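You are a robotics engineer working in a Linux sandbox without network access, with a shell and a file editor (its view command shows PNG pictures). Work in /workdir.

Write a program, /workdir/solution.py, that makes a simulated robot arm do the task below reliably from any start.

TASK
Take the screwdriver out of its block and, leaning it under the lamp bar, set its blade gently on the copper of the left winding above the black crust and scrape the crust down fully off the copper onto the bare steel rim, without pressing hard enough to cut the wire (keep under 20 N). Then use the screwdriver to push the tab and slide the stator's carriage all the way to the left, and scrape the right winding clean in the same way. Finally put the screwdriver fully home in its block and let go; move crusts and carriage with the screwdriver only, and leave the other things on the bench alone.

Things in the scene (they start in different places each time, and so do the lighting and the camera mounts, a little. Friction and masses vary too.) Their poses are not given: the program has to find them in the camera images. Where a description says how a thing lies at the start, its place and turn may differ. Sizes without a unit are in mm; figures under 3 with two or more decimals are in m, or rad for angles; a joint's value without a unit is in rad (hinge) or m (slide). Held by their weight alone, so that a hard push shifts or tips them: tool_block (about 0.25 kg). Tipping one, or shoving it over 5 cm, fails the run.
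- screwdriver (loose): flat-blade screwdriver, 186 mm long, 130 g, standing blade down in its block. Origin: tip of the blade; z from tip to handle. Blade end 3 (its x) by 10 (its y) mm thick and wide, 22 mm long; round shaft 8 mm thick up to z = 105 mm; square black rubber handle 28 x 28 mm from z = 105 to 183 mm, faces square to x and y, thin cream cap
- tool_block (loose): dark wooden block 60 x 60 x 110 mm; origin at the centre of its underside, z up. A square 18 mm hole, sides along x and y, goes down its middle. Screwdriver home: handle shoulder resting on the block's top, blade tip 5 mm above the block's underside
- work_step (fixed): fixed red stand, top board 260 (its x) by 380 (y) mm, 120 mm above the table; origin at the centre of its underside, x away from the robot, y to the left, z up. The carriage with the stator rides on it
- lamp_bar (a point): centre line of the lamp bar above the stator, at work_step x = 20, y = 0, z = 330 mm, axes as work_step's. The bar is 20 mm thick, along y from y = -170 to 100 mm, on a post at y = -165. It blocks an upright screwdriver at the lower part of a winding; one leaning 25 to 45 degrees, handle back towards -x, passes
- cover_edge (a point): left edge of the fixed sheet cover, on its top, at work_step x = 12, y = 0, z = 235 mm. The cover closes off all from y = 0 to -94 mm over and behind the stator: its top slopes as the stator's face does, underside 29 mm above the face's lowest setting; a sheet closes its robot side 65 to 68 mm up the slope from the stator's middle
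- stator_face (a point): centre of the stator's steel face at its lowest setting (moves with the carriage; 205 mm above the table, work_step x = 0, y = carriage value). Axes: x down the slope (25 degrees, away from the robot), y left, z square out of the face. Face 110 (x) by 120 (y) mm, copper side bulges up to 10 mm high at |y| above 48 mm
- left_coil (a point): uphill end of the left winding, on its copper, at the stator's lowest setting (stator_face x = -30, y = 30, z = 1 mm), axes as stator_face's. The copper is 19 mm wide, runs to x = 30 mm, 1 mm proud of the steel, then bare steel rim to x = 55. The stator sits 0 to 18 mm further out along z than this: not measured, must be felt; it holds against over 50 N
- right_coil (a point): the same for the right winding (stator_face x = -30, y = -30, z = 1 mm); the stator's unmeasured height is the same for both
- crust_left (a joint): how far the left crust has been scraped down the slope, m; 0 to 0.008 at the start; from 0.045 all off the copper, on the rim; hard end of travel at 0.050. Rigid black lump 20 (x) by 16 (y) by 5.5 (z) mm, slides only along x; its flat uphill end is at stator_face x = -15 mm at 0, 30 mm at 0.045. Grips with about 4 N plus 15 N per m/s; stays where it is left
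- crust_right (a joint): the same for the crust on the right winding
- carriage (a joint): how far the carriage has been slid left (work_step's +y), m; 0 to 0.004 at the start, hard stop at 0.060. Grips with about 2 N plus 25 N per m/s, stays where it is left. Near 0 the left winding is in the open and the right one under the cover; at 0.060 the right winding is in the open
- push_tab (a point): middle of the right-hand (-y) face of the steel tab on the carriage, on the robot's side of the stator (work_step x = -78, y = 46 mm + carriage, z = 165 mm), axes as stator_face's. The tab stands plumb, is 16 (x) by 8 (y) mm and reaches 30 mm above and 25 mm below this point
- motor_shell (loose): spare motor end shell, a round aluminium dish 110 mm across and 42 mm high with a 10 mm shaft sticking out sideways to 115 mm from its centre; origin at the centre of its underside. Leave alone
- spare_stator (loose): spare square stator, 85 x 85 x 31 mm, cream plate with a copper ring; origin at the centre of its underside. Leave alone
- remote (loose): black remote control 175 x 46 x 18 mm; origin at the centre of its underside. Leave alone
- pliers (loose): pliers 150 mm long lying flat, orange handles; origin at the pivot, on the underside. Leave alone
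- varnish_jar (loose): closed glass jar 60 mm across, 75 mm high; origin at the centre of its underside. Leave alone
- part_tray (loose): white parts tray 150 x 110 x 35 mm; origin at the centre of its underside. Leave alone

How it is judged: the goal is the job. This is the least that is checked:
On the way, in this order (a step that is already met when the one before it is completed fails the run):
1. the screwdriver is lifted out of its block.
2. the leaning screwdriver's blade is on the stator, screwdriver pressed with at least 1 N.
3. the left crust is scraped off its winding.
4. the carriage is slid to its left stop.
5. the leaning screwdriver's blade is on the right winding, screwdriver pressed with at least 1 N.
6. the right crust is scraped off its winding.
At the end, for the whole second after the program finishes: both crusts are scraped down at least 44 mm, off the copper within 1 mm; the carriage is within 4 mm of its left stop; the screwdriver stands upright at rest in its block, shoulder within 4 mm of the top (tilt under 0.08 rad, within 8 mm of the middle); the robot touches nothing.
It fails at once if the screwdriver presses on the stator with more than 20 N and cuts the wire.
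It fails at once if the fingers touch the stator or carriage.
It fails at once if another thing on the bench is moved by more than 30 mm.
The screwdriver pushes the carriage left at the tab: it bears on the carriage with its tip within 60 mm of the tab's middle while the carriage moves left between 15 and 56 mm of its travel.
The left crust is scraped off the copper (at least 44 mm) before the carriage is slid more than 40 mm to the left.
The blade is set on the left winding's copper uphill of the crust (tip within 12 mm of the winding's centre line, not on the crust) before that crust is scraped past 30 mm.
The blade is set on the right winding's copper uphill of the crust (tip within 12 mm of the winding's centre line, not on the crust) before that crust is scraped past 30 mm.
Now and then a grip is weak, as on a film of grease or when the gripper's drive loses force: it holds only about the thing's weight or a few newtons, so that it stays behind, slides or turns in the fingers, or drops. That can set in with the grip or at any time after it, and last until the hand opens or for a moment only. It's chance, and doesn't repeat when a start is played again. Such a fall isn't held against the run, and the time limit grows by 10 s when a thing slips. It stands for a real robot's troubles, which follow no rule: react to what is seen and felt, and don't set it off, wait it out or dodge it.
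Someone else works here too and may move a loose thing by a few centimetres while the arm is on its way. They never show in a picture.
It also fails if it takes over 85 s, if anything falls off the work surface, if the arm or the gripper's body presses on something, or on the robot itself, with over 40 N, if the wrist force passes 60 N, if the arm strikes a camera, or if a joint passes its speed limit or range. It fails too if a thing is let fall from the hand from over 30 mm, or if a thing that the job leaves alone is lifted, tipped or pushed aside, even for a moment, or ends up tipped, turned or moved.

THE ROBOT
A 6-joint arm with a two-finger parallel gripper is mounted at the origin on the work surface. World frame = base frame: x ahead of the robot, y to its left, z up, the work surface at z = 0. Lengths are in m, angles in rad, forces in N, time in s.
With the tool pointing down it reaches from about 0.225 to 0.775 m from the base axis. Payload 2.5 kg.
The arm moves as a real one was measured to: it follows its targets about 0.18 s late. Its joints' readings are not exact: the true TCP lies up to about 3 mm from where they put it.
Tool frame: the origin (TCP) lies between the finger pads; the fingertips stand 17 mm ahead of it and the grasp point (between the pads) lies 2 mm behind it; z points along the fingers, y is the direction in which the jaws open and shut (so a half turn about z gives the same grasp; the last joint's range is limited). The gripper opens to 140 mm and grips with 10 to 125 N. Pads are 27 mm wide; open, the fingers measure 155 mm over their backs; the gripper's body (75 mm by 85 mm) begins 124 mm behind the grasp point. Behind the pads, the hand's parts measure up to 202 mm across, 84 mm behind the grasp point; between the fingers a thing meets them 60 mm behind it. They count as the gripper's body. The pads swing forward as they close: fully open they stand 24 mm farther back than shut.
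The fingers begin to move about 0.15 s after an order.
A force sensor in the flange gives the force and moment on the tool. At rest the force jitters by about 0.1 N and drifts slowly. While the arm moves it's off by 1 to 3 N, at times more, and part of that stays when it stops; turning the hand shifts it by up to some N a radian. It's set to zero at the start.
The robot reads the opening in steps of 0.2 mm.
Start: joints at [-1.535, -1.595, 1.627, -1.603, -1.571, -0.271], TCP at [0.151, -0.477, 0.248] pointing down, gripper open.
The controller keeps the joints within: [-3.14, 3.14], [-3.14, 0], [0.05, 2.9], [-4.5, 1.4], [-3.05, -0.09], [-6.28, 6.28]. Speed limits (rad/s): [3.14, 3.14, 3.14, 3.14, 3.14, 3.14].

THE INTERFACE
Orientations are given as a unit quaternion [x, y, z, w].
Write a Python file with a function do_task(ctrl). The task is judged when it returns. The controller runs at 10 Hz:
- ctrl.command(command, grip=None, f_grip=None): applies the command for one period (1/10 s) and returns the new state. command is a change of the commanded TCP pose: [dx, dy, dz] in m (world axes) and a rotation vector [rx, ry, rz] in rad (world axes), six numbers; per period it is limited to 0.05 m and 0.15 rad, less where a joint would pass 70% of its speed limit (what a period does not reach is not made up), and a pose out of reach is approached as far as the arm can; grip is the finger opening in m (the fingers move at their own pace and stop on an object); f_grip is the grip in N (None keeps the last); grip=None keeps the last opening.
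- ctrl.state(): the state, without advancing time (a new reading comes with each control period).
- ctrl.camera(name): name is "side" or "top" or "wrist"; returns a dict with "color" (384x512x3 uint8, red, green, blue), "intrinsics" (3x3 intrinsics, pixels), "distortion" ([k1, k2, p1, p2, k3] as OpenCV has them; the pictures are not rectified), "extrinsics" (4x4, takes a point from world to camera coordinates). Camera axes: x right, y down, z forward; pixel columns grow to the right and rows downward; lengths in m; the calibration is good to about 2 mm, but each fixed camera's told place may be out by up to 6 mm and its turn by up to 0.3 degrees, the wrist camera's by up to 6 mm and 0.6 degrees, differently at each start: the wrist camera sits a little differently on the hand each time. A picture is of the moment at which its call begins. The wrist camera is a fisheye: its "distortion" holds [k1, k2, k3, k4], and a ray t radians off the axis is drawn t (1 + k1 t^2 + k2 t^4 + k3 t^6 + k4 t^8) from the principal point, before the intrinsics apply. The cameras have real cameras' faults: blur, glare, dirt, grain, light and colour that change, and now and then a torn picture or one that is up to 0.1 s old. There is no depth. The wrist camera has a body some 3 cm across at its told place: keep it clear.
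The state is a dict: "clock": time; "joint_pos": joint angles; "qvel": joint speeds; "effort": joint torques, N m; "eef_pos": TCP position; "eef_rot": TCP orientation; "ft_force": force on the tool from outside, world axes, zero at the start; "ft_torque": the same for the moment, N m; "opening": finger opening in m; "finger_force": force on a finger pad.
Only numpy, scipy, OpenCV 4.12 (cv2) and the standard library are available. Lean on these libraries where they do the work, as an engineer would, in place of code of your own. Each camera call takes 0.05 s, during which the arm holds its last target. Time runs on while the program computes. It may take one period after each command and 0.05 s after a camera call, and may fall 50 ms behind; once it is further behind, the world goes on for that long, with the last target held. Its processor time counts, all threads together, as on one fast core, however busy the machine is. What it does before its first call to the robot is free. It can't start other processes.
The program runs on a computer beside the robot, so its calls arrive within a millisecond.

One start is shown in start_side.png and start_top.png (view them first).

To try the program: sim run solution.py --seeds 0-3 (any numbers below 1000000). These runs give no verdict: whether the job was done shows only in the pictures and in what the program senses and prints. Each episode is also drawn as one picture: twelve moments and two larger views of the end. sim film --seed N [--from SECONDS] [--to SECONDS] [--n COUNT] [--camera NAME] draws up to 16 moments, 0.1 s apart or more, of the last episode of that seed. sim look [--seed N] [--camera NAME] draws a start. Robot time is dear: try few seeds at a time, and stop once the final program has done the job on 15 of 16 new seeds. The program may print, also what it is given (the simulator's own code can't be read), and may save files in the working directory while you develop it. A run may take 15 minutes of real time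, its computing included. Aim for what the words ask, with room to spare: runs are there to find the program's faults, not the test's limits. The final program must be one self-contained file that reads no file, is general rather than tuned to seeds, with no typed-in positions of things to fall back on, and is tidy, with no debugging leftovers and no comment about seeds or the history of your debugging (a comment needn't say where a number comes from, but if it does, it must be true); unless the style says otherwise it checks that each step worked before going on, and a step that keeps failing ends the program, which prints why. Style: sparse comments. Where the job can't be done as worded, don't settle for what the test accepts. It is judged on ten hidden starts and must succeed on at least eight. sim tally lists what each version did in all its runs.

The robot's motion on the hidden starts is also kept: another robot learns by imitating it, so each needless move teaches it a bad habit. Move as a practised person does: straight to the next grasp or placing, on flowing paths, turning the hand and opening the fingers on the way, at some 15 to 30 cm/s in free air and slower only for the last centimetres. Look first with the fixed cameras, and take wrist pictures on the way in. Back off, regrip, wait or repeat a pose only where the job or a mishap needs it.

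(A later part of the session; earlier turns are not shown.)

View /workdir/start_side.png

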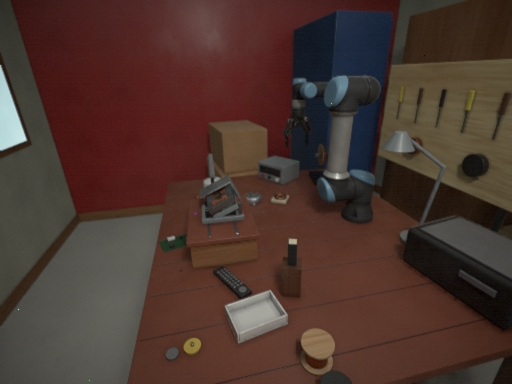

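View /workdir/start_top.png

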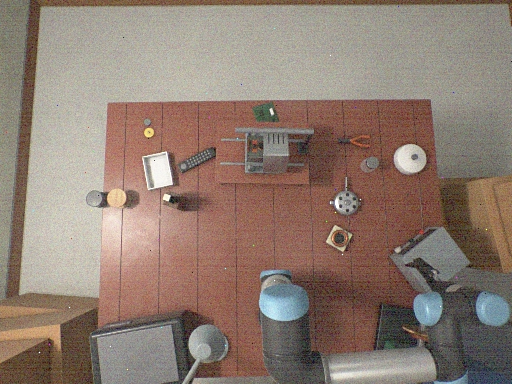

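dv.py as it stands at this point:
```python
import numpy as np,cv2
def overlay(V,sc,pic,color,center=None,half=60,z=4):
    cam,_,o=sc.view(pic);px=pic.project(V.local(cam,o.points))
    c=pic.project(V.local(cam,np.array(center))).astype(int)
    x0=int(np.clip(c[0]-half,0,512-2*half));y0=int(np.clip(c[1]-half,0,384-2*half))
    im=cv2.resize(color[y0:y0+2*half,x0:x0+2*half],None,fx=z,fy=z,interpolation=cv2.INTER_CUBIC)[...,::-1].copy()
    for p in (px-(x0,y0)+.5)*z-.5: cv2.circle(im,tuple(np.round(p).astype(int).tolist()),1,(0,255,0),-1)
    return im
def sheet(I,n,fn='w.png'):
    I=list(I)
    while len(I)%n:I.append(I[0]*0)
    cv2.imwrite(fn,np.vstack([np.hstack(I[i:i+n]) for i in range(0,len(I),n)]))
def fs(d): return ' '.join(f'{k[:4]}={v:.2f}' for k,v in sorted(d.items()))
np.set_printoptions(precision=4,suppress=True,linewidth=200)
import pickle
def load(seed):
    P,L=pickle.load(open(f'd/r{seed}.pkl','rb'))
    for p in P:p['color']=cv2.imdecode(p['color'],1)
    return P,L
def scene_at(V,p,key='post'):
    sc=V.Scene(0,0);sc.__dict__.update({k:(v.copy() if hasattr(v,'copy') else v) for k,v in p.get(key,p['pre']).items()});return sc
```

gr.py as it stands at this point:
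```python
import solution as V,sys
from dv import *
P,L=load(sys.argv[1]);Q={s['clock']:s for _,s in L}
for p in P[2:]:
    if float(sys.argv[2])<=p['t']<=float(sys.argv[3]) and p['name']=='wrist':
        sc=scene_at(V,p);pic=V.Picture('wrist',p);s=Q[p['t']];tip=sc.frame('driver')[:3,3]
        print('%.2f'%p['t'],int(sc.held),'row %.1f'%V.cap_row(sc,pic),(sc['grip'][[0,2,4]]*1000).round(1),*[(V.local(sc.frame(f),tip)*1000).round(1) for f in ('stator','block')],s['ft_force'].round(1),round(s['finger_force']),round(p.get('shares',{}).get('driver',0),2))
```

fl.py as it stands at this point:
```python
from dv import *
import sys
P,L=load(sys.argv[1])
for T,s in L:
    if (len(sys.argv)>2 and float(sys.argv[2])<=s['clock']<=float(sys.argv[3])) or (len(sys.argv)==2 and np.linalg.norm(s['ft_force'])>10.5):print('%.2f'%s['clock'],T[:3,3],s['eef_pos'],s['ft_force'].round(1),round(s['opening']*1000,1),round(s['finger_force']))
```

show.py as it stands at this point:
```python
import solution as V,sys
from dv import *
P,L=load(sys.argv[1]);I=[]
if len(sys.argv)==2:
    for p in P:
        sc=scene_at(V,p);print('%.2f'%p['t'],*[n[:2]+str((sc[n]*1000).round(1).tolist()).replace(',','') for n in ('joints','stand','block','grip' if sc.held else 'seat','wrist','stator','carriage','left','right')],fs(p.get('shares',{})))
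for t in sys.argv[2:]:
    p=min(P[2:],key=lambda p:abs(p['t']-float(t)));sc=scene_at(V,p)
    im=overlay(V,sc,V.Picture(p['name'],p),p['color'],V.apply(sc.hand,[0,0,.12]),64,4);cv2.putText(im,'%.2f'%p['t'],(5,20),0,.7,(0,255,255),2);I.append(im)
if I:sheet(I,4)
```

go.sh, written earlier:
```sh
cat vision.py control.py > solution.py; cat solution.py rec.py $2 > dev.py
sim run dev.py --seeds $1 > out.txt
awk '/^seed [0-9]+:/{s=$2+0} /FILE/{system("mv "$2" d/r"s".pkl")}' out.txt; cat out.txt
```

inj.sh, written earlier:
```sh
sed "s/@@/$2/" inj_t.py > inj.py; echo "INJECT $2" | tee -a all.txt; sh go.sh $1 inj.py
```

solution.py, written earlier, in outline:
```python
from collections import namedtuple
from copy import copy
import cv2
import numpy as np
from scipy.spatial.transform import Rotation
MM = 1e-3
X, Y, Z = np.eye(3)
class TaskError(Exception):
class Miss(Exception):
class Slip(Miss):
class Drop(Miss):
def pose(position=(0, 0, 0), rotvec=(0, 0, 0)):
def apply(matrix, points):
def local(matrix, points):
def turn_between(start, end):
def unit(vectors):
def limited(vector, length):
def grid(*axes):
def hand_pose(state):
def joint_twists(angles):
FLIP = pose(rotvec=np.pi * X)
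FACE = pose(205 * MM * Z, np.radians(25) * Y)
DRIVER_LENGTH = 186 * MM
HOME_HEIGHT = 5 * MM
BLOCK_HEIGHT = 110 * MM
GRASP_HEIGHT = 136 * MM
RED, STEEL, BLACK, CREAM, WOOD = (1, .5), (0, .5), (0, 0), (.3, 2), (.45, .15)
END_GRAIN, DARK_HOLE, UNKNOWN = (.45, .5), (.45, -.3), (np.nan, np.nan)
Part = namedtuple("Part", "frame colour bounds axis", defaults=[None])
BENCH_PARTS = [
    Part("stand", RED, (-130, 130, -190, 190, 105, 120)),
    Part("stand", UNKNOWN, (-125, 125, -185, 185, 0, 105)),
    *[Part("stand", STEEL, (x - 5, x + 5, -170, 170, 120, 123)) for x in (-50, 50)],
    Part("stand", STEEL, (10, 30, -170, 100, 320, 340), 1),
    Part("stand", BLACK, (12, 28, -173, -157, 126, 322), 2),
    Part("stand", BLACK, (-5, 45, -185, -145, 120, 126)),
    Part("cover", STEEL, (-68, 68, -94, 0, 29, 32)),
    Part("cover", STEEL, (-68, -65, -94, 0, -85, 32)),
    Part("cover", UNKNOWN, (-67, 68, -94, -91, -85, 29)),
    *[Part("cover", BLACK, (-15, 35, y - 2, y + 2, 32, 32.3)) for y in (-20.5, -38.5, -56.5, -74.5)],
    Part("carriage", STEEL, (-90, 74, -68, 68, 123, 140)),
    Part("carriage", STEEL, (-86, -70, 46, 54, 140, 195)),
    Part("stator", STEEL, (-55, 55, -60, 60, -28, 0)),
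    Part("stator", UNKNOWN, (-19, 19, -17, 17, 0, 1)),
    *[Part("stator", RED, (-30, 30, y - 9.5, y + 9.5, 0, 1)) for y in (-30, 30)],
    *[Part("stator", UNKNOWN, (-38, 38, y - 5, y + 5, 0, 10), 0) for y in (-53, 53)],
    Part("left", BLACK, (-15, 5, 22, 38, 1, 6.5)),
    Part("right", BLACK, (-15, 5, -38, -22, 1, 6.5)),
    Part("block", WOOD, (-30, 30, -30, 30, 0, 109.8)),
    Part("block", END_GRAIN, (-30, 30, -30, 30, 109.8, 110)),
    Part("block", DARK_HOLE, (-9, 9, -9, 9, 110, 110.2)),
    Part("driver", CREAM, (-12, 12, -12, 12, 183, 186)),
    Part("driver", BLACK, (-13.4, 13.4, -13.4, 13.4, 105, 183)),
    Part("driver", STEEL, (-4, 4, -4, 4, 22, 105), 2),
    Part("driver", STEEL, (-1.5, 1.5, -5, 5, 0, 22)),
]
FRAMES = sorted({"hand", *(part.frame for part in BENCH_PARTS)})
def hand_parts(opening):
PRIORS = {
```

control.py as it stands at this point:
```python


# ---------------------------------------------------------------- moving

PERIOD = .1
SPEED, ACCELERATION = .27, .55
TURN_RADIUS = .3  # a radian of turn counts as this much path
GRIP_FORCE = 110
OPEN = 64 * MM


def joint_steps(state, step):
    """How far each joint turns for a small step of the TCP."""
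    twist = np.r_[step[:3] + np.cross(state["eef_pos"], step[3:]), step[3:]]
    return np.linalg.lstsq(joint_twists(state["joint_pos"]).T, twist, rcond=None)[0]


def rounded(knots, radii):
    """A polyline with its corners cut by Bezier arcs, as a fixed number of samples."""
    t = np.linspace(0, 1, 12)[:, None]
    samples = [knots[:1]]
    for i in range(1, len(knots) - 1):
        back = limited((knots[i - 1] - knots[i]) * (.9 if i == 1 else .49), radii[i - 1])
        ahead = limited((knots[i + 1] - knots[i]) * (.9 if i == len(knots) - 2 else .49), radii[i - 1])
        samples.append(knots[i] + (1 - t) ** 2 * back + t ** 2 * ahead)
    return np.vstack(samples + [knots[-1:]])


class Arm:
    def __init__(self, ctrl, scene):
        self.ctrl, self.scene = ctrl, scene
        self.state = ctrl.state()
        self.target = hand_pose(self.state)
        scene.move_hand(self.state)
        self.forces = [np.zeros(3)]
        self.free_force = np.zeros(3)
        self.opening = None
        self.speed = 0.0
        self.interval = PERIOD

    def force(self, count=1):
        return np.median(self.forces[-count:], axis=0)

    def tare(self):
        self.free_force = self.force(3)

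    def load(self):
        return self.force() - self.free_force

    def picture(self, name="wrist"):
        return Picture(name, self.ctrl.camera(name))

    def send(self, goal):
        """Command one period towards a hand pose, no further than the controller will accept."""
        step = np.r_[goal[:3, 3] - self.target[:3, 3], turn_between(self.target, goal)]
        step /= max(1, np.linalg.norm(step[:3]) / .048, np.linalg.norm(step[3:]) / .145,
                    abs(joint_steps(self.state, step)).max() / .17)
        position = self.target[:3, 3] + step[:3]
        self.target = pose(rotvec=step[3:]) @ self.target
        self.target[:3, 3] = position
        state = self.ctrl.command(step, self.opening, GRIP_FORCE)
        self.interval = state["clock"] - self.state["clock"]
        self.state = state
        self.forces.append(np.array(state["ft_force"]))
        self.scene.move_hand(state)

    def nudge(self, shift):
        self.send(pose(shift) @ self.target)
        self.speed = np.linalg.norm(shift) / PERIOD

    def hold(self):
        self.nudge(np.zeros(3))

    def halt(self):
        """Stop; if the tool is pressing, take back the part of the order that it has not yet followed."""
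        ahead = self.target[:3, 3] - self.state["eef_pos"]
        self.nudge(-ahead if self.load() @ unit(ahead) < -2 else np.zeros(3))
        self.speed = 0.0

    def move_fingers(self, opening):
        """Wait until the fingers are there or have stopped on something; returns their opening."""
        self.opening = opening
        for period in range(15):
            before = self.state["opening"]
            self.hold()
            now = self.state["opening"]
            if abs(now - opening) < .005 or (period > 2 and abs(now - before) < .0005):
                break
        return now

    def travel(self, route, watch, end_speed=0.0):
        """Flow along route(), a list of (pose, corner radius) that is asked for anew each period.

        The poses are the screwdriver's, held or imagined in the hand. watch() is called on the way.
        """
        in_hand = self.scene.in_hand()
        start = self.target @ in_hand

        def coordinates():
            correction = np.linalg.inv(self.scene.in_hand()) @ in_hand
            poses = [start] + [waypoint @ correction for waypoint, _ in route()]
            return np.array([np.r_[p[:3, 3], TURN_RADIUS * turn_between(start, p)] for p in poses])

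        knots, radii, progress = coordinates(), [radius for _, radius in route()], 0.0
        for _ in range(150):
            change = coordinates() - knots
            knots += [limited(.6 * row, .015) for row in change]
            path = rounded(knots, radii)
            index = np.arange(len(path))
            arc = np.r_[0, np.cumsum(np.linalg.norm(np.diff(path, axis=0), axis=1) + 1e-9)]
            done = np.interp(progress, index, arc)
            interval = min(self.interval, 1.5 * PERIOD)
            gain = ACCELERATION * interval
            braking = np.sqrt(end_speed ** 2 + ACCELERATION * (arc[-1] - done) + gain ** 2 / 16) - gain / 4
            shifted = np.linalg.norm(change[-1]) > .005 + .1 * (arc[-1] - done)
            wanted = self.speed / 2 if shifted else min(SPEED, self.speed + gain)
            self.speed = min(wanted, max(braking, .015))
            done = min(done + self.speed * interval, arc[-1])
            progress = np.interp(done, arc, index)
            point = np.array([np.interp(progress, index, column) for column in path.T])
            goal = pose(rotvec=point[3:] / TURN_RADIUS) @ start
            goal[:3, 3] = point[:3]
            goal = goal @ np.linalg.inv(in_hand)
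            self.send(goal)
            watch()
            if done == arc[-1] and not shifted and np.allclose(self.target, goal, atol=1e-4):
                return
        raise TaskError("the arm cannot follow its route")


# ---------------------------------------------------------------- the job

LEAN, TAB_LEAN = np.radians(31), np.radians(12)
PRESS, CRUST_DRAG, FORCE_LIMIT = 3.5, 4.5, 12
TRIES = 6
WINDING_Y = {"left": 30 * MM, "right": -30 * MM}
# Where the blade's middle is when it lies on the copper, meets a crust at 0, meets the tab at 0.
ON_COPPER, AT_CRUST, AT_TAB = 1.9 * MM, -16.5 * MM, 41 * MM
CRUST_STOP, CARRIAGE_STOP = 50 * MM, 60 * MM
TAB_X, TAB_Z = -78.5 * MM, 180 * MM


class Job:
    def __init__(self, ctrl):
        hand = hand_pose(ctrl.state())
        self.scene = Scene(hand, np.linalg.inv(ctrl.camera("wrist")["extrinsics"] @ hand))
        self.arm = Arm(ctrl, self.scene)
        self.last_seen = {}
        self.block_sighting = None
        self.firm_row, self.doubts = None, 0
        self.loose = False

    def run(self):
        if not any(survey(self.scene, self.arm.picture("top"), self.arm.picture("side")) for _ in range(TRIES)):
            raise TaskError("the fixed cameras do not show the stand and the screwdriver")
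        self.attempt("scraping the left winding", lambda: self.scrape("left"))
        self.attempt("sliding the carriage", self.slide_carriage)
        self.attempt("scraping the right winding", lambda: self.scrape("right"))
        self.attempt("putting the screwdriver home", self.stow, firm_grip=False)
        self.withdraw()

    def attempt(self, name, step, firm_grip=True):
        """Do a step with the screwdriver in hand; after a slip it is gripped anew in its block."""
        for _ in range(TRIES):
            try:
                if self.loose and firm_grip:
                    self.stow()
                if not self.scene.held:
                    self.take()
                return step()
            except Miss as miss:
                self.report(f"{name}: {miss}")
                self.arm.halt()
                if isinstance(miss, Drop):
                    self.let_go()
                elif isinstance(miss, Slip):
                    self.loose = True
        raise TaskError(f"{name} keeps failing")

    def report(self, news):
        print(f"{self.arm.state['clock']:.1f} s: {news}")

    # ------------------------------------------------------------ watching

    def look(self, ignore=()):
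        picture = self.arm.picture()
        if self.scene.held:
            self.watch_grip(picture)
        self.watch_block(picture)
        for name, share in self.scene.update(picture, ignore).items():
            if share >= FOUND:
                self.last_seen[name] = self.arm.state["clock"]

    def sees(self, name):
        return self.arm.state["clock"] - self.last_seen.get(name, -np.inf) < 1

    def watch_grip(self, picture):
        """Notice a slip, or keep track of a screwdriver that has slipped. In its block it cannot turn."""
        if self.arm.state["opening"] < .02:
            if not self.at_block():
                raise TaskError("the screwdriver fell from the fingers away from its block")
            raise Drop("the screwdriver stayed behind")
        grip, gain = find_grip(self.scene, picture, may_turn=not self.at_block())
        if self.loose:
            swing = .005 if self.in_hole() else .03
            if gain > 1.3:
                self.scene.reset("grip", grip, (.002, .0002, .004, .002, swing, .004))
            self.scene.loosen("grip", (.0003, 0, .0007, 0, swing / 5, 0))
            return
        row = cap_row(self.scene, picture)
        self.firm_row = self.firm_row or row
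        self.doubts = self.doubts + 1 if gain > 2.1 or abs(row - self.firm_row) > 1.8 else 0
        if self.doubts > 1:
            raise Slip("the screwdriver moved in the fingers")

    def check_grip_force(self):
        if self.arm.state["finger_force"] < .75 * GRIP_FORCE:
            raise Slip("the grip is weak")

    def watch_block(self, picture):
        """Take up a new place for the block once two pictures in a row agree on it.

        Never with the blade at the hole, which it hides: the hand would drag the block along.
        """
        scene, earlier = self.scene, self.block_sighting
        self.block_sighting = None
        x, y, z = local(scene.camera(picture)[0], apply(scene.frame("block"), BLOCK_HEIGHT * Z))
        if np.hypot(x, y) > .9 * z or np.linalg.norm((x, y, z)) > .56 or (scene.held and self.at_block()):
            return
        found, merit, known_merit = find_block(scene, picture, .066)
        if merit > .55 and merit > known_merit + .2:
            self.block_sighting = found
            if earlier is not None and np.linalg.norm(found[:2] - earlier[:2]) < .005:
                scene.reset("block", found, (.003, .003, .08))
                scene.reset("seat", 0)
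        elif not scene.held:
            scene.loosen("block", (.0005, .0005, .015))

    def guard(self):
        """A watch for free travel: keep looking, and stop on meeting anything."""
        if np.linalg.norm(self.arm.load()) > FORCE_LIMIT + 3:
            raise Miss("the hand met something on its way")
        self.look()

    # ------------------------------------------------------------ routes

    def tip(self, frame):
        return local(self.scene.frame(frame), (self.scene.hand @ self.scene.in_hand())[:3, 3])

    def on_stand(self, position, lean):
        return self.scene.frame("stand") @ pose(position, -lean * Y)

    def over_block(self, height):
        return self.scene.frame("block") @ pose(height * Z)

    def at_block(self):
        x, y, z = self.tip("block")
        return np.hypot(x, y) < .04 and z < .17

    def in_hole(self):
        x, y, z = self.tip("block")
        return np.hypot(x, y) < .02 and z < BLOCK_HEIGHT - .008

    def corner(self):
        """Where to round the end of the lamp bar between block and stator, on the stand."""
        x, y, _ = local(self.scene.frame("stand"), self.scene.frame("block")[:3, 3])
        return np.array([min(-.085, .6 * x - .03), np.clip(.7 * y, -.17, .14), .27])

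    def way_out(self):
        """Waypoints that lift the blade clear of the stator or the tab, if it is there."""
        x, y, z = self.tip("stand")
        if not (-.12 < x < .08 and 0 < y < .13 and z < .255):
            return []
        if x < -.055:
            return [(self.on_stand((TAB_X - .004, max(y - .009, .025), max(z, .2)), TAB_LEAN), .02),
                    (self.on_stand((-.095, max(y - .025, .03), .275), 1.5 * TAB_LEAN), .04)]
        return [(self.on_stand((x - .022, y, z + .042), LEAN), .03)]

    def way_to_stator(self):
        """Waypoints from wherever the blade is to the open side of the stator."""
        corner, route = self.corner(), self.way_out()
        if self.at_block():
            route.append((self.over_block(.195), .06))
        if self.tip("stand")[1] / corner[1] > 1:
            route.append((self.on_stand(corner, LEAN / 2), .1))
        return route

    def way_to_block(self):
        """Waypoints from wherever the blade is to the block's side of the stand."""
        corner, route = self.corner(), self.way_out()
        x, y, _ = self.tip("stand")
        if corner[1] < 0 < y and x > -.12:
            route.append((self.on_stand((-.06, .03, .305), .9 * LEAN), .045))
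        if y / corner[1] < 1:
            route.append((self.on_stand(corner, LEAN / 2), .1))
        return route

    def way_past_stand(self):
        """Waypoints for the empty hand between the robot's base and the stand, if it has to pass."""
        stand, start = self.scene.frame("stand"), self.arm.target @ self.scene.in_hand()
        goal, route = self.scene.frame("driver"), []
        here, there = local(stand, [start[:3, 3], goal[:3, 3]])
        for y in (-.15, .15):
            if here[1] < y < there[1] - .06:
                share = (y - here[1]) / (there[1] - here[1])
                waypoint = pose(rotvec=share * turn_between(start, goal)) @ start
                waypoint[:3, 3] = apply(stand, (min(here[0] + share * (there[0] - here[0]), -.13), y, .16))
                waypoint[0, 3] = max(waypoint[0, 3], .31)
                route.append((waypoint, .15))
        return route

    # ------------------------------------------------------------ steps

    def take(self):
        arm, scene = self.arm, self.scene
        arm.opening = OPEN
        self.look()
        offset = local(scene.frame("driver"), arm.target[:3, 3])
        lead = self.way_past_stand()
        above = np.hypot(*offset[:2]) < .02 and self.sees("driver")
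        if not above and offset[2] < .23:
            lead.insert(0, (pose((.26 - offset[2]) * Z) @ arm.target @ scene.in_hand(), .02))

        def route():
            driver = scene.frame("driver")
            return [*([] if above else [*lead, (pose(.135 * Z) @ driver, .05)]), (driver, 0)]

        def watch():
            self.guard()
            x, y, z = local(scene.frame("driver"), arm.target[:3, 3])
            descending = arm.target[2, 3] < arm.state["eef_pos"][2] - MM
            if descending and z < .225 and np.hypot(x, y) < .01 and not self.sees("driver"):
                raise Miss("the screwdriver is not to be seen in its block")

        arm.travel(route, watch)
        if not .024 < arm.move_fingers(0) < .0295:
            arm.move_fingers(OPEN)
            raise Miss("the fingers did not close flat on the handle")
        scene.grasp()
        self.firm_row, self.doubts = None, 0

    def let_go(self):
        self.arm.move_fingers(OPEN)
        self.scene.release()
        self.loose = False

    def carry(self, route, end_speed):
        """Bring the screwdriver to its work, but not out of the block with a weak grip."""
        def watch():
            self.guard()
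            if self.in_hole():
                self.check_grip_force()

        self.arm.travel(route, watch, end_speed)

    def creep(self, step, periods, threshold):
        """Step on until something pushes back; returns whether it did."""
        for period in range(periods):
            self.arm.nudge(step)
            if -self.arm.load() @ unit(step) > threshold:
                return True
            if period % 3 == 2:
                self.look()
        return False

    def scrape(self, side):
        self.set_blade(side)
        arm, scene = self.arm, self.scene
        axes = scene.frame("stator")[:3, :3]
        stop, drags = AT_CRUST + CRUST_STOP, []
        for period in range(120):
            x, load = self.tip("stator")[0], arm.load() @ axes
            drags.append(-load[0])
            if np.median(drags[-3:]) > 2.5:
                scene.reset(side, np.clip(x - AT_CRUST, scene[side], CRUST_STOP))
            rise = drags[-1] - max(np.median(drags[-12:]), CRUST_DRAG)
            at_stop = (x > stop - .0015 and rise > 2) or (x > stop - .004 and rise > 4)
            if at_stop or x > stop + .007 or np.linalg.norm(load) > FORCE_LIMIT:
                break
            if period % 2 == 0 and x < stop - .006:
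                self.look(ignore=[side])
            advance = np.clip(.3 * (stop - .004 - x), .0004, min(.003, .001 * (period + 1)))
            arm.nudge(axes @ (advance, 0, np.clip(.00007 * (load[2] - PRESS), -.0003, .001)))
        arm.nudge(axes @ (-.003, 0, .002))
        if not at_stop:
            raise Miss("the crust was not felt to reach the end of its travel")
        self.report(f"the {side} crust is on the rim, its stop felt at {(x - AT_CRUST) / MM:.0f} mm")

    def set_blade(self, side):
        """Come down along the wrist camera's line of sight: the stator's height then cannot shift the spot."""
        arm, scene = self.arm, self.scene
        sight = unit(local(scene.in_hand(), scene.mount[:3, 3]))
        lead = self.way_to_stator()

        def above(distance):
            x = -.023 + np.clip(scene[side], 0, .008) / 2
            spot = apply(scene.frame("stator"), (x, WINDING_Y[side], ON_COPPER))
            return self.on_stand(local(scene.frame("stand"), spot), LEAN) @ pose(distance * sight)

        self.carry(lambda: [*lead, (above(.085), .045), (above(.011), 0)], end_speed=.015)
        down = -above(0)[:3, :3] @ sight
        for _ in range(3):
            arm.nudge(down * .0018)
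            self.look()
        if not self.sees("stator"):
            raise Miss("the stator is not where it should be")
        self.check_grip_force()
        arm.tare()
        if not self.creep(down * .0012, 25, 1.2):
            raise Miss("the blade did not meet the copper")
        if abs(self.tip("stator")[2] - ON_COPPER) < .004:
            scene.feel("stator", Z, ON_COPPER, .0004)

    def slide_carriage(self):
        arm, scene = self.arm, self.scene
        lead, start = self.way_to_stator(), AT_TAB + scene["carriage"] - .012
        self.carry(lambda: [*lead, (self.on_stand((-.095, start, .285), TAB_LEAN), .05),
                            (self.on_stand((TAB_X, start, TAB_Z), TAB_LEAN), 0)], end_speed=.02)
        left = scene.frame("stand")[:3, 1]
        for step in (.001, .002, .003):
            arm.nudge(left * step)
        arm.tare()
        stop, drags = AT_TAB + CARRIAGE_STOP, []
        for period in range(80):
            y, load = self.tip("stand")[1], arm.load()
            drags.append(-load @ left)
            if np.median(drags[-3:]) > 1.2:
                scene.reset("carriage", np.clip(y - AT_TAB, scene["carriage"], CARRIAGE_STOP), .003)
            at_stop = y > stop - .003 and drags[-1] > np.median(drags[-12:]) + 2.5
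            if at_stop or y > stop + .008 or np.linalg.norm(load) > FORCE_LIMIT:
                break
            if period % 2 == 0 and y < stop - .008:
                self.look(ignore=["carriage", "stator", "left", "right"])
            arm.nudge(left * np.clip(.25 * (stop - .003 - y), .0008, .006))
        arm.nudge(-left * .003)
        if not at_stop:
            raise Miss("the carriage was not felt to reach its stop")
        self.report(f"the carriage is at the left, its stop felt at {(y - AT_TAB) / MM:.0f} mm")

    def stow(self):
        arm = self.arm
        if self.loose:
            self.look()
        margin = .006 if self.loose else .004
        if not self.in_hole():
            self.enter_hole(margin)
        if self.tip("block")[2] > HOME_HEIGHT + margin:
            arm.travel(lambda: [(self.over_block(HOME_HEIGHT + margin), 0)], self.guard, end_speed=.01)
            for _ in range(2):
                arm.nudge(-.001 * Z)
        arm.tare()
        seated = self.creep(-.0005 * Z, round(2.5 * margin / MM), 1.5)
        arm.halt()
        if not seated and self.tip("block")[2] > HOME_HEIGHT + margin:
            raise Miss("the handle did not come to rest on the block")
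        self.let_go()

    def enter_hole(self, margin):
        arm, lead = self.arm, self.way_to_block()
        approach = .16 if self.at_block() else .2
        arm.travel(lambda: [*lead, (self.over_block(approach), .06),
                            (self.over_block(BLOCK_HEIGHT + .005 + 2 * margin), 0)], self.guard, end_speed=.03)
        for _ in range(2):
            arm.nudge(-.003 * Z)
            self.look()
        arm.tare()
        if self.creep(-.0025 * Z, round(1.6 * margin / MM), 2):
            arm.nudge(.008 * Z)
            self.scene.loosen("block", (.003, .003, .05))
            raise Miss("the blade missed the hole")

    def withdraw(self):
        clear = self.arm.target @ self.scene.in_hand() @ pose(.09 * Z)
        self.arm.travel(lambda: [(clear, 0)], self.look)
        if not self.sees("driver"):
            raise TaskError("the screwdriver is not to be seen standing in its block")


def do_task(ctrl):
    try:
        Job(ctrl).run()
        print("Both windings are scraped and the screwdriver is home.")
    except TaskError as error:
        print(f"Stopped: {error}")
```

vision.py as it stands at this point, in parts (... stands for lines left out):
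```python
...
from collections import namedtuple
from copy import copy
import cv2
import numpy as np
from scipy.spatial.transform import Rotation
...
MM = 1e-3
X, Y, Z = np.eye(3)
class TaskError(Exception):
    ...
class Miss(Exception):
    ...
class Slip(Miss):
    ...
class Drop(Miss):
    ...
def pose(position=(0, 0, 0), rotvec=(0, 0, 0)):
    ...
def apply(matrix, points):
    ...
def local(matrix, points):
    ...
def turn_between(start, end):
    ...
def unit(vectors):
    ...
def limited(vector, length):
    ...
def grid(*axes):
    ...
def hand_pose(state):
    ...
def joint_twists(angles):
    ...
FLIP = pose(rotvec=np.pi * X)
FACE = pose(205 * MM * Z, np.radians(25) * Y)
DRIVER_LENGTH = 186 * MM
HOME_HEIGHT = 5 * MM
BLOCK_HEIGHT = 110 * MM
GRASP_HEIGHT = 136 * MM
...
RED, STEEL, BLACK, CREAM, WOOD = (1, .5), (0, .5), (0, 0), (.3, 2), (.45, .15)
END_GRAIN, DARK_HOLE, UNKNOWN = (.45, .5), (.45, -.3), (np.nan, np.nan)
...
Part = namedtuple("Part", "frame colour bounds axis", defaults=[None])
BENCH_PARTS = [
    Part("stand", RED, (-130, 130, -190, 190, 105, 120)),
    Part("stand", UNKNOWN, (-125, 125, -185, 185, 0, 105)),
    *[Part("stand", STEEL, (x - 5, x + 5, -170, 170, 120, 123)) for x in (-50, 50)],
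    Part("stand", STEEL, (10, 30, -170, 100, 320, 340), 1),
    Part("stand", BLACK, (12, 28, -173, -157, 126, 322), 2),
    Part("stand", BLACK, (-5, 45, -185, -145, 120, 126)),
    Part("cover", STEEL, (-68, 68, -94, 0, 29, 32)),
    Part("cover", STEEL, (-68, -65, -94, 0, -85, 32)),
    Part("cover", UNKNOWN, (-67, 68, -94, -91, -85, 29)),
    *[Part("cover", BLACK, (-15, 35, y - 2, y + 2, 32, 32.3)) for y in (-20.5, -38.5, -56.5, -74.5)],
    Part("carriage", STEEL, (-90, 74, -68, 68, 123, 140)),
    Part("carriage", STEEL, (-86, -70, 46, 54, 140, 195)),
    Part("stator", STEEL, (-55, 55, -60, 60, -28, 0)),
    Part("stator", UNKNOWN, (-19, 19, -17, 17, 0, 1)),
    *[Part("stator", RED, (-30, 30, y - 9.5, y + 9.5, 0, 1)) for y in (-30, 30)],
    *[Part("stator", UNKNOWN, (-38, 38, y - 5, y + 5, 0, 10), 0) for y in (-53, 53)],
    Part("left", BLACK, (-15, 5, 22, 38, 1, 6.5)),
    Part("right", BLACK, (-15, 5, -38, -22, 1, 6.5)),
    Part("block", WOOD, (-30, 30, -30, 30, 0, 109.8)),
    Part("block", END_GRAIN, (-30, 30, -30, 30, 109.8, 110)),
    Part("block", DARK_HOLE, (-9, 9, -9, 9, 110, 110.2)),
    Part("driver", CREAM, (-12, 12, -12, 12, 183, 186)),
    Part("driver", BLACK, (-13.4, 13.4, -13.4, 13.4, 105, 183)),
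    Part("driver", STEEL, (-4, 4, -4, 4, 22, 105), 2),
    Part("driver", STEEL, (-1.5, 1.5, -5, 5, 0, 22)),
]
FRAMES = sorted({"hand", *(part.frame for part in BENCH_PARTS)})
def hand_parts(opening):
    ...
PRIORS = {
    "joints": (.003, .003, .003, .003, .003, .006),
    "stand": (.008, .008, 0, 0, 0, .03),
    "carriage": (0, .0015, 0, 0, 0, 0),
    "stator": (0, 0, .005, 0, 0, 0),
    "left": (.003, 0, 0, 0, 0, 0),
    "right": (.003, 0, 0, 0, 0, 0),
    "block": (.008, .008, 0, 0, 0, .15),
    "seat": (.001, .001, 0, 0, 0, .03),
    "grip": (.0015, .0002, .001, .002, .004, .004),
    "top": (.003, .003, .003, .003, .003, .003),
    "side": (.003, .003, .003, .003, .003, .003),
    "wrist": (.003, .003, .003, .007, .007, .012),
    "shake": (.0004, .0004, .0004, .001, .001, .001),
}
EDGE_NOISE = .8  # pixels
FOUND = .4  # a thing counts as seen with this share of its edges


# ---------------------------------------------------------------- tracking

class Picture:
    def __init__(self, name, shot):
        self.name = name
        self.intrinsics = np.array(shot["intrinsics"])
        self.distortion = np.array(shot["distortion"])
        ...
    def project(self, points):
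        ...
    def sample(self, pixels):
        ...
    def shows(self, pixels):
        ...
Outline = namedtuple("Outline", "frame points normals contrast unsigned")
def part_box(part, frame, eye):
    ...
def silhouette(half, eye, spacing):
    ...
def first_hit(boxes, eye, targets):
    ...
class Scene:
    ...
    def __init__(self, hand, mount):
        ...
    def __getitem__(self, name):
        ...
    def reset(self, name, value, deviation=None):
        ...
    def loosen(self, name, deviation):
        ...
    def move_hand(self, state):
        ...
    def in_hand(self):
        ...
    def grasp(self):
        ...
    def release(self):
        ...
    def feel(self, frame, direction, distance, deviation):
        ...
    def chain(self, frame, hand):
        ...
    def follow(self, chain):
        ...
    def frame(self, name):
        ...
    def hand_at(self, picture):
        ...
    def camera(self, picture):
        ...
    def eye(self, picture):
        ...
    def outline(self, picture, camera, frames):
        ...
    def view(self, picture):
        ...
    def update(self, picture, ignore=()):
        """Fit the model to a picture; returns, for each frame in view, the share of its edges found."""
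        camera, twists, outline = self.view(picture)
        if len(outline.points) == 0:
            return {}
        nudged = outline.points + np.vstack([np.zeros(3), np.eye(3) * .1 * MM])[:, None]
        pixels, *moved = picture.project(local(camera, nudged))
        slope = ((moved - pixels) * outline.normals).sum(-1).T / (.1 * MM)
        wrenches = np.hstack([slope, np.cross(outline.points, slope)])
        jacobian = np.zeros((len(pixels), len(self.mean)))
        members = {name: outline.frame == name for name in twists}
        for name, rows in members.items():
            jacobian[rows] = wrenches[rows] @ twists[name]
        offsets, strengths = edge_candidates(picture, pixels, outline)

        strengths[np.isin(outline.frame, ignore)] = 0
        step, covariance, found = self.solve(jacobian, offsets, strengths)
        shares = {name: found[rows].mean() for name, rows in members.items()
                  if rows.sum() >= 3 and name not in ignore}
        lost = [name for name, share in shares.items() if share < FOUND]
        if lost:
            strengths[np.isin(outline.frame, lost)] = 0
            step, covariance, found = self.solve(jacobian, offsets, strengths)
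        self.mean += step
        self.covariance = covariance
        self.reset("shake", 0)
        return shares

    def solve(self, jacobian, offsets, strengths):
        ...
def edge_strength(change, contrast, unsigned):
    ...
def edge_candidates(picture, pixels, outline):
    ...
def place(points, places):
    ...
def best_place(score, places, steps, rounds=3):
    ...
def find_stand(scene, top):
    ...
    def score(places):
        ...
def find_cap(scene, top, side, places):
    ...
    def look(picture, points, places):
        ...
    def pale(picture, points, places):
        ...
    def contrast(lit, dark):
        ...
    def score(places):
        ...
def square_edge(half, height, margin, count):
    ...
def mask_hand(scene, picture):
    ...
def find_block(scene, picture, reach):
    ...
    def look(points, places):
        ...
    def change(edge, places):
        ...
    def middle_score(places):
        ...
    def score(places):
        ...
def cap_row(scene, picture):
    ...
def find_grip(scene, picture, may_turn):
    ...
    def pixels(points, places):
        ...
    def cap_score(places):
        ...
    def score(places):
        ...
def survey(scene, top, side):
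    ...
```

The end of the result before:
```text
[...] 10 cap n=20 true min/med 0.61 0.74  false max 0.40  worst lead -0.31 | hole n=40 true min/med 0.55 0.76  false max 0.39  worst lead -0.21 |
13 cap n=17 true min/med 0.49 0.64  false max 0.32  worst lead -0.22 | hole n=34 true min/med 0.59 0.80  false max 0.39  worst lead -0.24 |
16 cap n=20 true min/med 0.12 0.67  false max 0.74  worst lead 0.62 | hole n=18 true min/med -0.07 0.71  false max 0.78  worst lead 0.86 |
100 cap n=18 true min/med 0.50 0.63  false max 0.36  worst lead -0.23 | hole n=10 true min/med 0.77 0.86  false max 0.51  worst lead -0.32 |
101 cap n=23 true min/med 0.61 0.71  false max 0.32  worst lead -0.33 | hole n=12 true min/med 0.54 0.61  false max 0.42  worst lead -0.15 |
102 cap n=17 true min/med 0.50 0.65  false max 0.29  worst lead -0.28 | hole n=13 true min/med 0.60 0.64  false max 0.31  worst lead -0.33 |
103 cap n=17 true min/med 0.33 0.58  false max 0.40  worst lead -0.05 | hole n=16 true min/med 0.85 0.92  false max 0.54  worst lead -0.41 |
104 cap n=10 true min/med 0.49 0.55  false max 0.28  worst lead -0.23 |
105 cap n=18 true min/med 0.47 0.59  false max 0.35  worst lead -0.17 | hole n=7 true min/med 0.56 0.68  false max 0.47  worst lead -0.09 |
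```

```bash
cd /workdir; cat > t6.py <<'E'
import solution as V,sys
from dv import *
for sd in sys.argv[1:]:
  P,L=load(sd);R=[]
  for p in P[-45:]:
    if 'post' not in p:continue
    sc=scene_at(V,p,'pre');tip=V.local(sc.frame('block'),(sc.hand@sc.in_hand())[:3,3])
    if sc.held and .115<tip[2]<.14:
        r=[]
        for d in ((0,0),(.02,.01),(-.03,.02),(.0,-.04),(.025,-.025),(.04,0)):
            sc=scene_at(V,p,'pre');sc.mean[sc.slots['block'][:2]]+=d;r.append(sc.update(V.Picture('wrist',p)).get('block',0))
        R.append(r)
  print(sd,np.max(R,0).round(2))
E
python3 t6.py 203 0 5 6 10 13 100 101 102 103 104 105
```

```text
203 [0.94 0.13 0.21 0.42 0.12 0.21]
0 [0.87 0.13 0.13 0.18 0.08 0.2 ]
5 [0.96 0.05 0.41 0.28 0.29 0.05]
6 [0.94 0.19 0.13 0.27 0.23 0.27]
10 [0.89 0.4  0.1  0.36 0.19 0.23]
13 [0.98 0.15 0.32 0.18 0.15 0.27]
100 [0.96 0.24 0.12 0.29 0.18 0.25]
101 [0.91 0.19 0.19 0.17 0.28 0.41]
102 [0.87 0.21 0.18 0.31 0.14 0.29]
103 [0.98 0.26 0.17 0.27 0.09 0.21]
104 [0.87 0.13 0.12 0.41 0.04 0.18]
105 [0.98 0.1  0.15 0.39 0.07 0.29]
```

```bash
cd /workdir; python3 - <<'E'
s=open('control.py').read()
a=s.index("        for _ in range(2):\n            arm.nudge(-.003 * Z)");b=s.index("    def withdraw")
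s=s[:a]+'''        if self.sees("block"):
            for _ in range(2):
                arm.nudge(-.003 * Z)
                self.look()
            arm.tare()
            if not self.creep(-.0025 * Z, round(1.6 * margin / MM), 2):
                return
            arm.nudge(.008 * Z)
        self.look_for_hole()
        raise Miss("the hole was not under the blade")

    def look_for_hole(self):
        viewpoint = self.scene.frame("block") @ pose((-.045, 0, .2))
        self.scene.loosen("block", (.003, .003, .05))
        self.arm.travel(lambda: [(viewpoint, 0)], self.look)
        for _ in range(3):
            self.arm.hold()
            self.look()

'''+s[b:]
a="            if share >= FOUND:\n";assert a in s
s=s.replace(a,'            if share >= (BLOCK_FOUND if name == "block" else FOUND):\n')
open('control.py','w').write(s)
s=open('vision.py').read()
s=s.replace("share of its edges\n\n","share of its edges\nBLOCK_FOUND = .55  # the block's edges may have either sign, so more match by chance\n\n")
open('vision.py','w').write(s)
E
sed -i 's/^_ev=.*/_ev=[(3.3,(.02,-.03,-.15)),(22.5,(.03,.025,.15))]/' mv.py; echo INJECT move >> all.txt; sh go.sh 104 mv.py; sh inj.sh 203 11.5,99,.02795
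```

```text
seed 104: ran (34.75 s, 0.15 s of it while the program computed)
  peaks : {'wrist_N': 11.59, 'joint_speed': 0.36}
      refound 3.8 [-0.019  0.03   0.196]
    touch 9.6 [-18.1  29.4   0.9] crust 0.0061 0.004 h 0.0145
    13.3 s: the left crust is on the rim, its stop felt at 52 mm
      leave 13.3 [35.5 29.7  0.5]
    17.4 s: the carriage is at the left, its stop felt at 60 mm
      leave 17.4 [-80.1 101.5 179.4]
    touch 20.4 [-18.8 -30.2   1.5] crust 0.0476 0.0064 h 0.0144
    24.2 s: the right crust is on the rim, its stop felt at 52 mm
      leave 24.2 [ 35.7 -29.8   1.1]
      refound 27.3 [-0.03  -0.024 -0.125]
    27.9 s: putting the screwdriver home: the hole was not under the blade
    Both windings are scraped and the screwdriver is home.
    grip 0.8:63.9/0 5.0:54.0/0 5.2:29.2/0 5.2:26.6/107 32.1:36.5/0 32.2:61.3/0 32.4:63.9/0
    FILE d/r_498108.pkl end 33.25
1 run
INJECT 11.5,99,.02795
seed 203: ran (40.02 s, 0.12 s of it while the program computed)
  peaks : {'wrist_N': 10.25, 'joint_speed': 0.36}
    touch 9.4 [-18.9  29.8   1.4] crust 0.0062 0.0073 h 0.0087
    13.0 s: the left crust is on the rim, its stop felt at 51 mm
      leave 13.0 [34.6 30.   1. ]
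    17.2 s: the carriage is at the left, its stop felt at 61 mm
      leave 17.2 [-79.9 102.5 179.6]
    18.4 s: scraping the right winding: the screwdriver moved in the fingers
      leave 18.6 [-81.9  31.5 245.5]
    23.4 s: scraping the right winding: the hole was not under the blade
    27.1 s: scraping the right winding: the hole was not under the blade
    30.9 s: scraping the right winding: the hole was not under the blade
    34.7 s: scraping the right winding: the hole was not under the blade
    38.5 s: scraping the right winding: the hole was not under the blade
    Stopped: scraping the right winding keeps failing
    grip 0.8:63.9/0 5.0:54.0/0 5.2:29.2/0 5.2:26.6/107 11.7:27.0/77 11.8:28.0/14 15.3:28.0/8 17.5:28.0/1
    FILE d/r_775601.pkl end 38.6
1 run
```

```bash
cd /workdir; python3 gr.py 203 17.4 27.2 | awk 'NR%2'; python3 fl.py 203 22.3 23.5; python3 show.py 203 18.4 19.2 20.2 21.5 22.3 23.3 24.8 26.9
```

View /workdir/w.png

```text
17.50 1 row 213.9 [-0.1 -0.5  6.6] [-65.1  40.4 -60.6] [ -79.1 -179.5  185.5] [ 2.5 -0.6 -3.1] 1 0.98
17.80 1 row 213.9 [-0.1 -0.5  6.4] [-84.7  29.8 -29.6] [ -84.4 -189.7  221.9] [ 4.6  0.  -2. ] 1 0.98
18.10 1 row 213.0 [-0.1 -0.5  6.5] [-100.4    6.1   23.4] [ -77.7 -213.8  276.6] [2.6 0.3 0.4] 1 0.82
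18.40 1 row 210.0 [-0.1 -0.5  6.4] [-73.4 -22.1  44.2] [ -46.3 -244.   284. ] [ 1.7 -1.  -0.6] 1 0
18.70 1 row 209.9 [-13.6  -3.9 318.4] [-85.1 -29.6 -11. ] [ -80.6 -249.5  239. ] [ 2.6 -0.5 -2. ] 1 1.0
19.00 1 row 209.9 [-14.   -4.6 319.7] [-101.6  -28.8    1.9] [ -90.1 -248.2  257.6] [ 2.6 -2.9 -1.1] 1 1.0
19.30 1 row 210.0 [-14.4  -5.2 326.2] [-108.8   25.6   10.6] [ -89.6 -193.7  268.5] [ 1.6 -0.5 -0.8] 1 0.98
19.60 1 row 209.9 [-14.8  -5.6 332. ] [-89.3  93.7   5.2] [ -70.1 -126.7  255.3] [ 2.2 -1.7 -0.4] 1 0.98
19.90 1 row 209.9 [-15.3  -6.1 339.9] [-51.2 163.7  -8.3] [-37.  -58.5 227. ] [ 1.7 -1.7  0.5] 1 0.98
20.20 1 row 210.1 [-16.1  -6.6 348.4] [-14.8 209.5 -33.3] [-11.8 -14.2 189. ] [ 2.3 -1.9  0.3] 1 1.0
20.50 1 row 209.9 [-17.   -6.7 357. ] [  8.7 222.8 -67.5] [ -4.2  -1.4 148.1] [ 2.2 -1.1 -0.6] 1 1.0
20.80 1 row 209.9 [-17.8  -7.  370.2] [ 17.4 223.9 -85.7] [ -3.9  -0.3 127.9] [ 2.2 -0.6 -0.7] 1 1.0
21.30 1 row 209.9 [-18.6  -7.  385.4] [ 20.2 223.9 -97.1] [ -6.2  -0.2 116.4] [ 2.1 -0.5 -0.8] 1 1.0
22.00 1 row 208.9 [-15.6  -0.3 382.5] [ 21.4 223.7 -98.7] [ -5.7  -0.5 114.4] [ 2.7 -0.8 -1.9] 1 1.0
22.30 1 row 209.1 [-16.1  -2.  376.7] [  2.3 223.4 -80.1] [-15.2  -0.2 139.3] [ 2.4 -0.4 -2. ] 1 0.96
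22.60 1 row 208.9 [-16.1  -2.4 374.8] [-29.5 222.7 -54. ] [-33.   -0.9 176.4] [ 2.7 -0.3 -1.5] 1 0.92
22.90 1 row 208.9 [-16.1  -2.5 373.3] [-47.4 222.1 -39.8] [-43.2  -1.  196.8] [ 1.3 -0.6 -1.2] 1 0.92
23.20 1 row 208.9 [-16.1  -2.5 372. ] [-49.9 222.  -38. ] [-44.7  -1.3 199.6] [ 2.6 -0.6 -1.6] 1 0.9
23.50 1 row 208.9 [-16.1  -2.6 370.9] [-49.9 222.  -37.8] [-44.6  -1.4 199.7] [ 2.7 -0.6 -1.5] 1 0.92
23.80 1 row 208.9 [-16.   -2.6 369.6] [-40.6 223.2 -34.5] [-34.6  -0.8 198.8] [ 1.3 -1.4 -0.4] 1 0.92
24.10 1 row 208.9 [-16.   -2.7 368.4] [ -2.9 225.6 -48.1] [ -6.1   0.  170.5] [ 2.8 -0.6 -0.1] 1 0.96
24.40 1 row 208.9 [-16.   -2.9 390.2] [ 13.9 225.5 -77.3] [ -3.4  -0.2 137. ] [ 2.3 -0.9 -1.5] 1 0.98
24.70 1 row 208.9 [-16.2  -3.1 397.6] [ 18.6 225.5 -88.8] [ -4.1  -0.2 124.6] [ 2.3 -0.7 -0.8] 1 0.79
25.40 1 row 209.0 [-16.2  -3.4 394. ] [  25.7  225.6 -102.5] [ -3.4  -0.2 109.2] [ 2.3 -0.4 -1. ] 1 0.94
25.90 1 row 207.9 [-15.6  -4.  398.7] [ 18.  225.3 -95.7] [ -8.    0.5 118.5] [ 3.1 -0.2 -2.2] 1 0.98
26.20 1 row 208.0 [-16.2  -3.7 406.3] [-13.7 224.6 -70. ] [-25.6   0.9 155.2] [ 1.7 -0.6 -1.3] 1 0.85
26.50 1 row 208.0 [-16.8  -3.5 418.8] [-42.8 223.8 -47.5] [-42.4   1.1 187.9] [ 2.4 -0.8 -0.2] 1 0.85
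26.80 1 row 207.2 [-17.3  -3.2 432. ] [-53.1 223.4 -39.7] [-48.4   1.3 199.3] [ 1.8 -0.5 -1.2] 1 0.85
27.10 1 row 207.2 [-16.3  -3.9 406.9] [-49.1 223.7 -37.3] [-43.7   1.2 199.8] [ 2.4 -0.7 -1.5] 1 0.85
22.30 [0.5407 0.2556 0.3111] [0.555  0.2546 0.2837] [ 2.4 -0.4 -2. ] 28.0 1
22.45 [0.5319 0.2562 0.3277] [0.5448 0.2554 0.3035] [ 3.4 -0.8 -1.6] 28.0 1
22.60 [0.526  0.2566 0.339 ] [0.5355 0.256  0.3212] [ 2.7 -0.3 -1.5] 28.0 1
22.75 [0.523  0.2567 0.3447] [0.5286 0.2565 0.3342] [ 2.1 -0.8 -0.5] 28.0 1
22.90 [0.523  0.2567 0.3448] [0.5246 0.2567 0.3417] [ 1.3 -0.6 -1.2] 28.0 1
23.05 [0.523  0.2567 0.3448] [0.5233 0.2567 0.344 ] [ 2.5 -0.7 -1.9] 28.0 1
23.20 [0.523  0.2567 0.3448] [0.523  0.2567 0.3445] [ 2.6 -0.6 -1.6] 28.0 1
23.35 [0.523  0.2567 0.3448] [0.5229 0.2567 0.3446] [ 2.6 -0.7 -1.4] 28.0 1
23.50 [0.523  0.2567 0.3448] [0.5229 0.2567 0.3446] [ 2.7 -0.6 -1.5] 28.0 1
```

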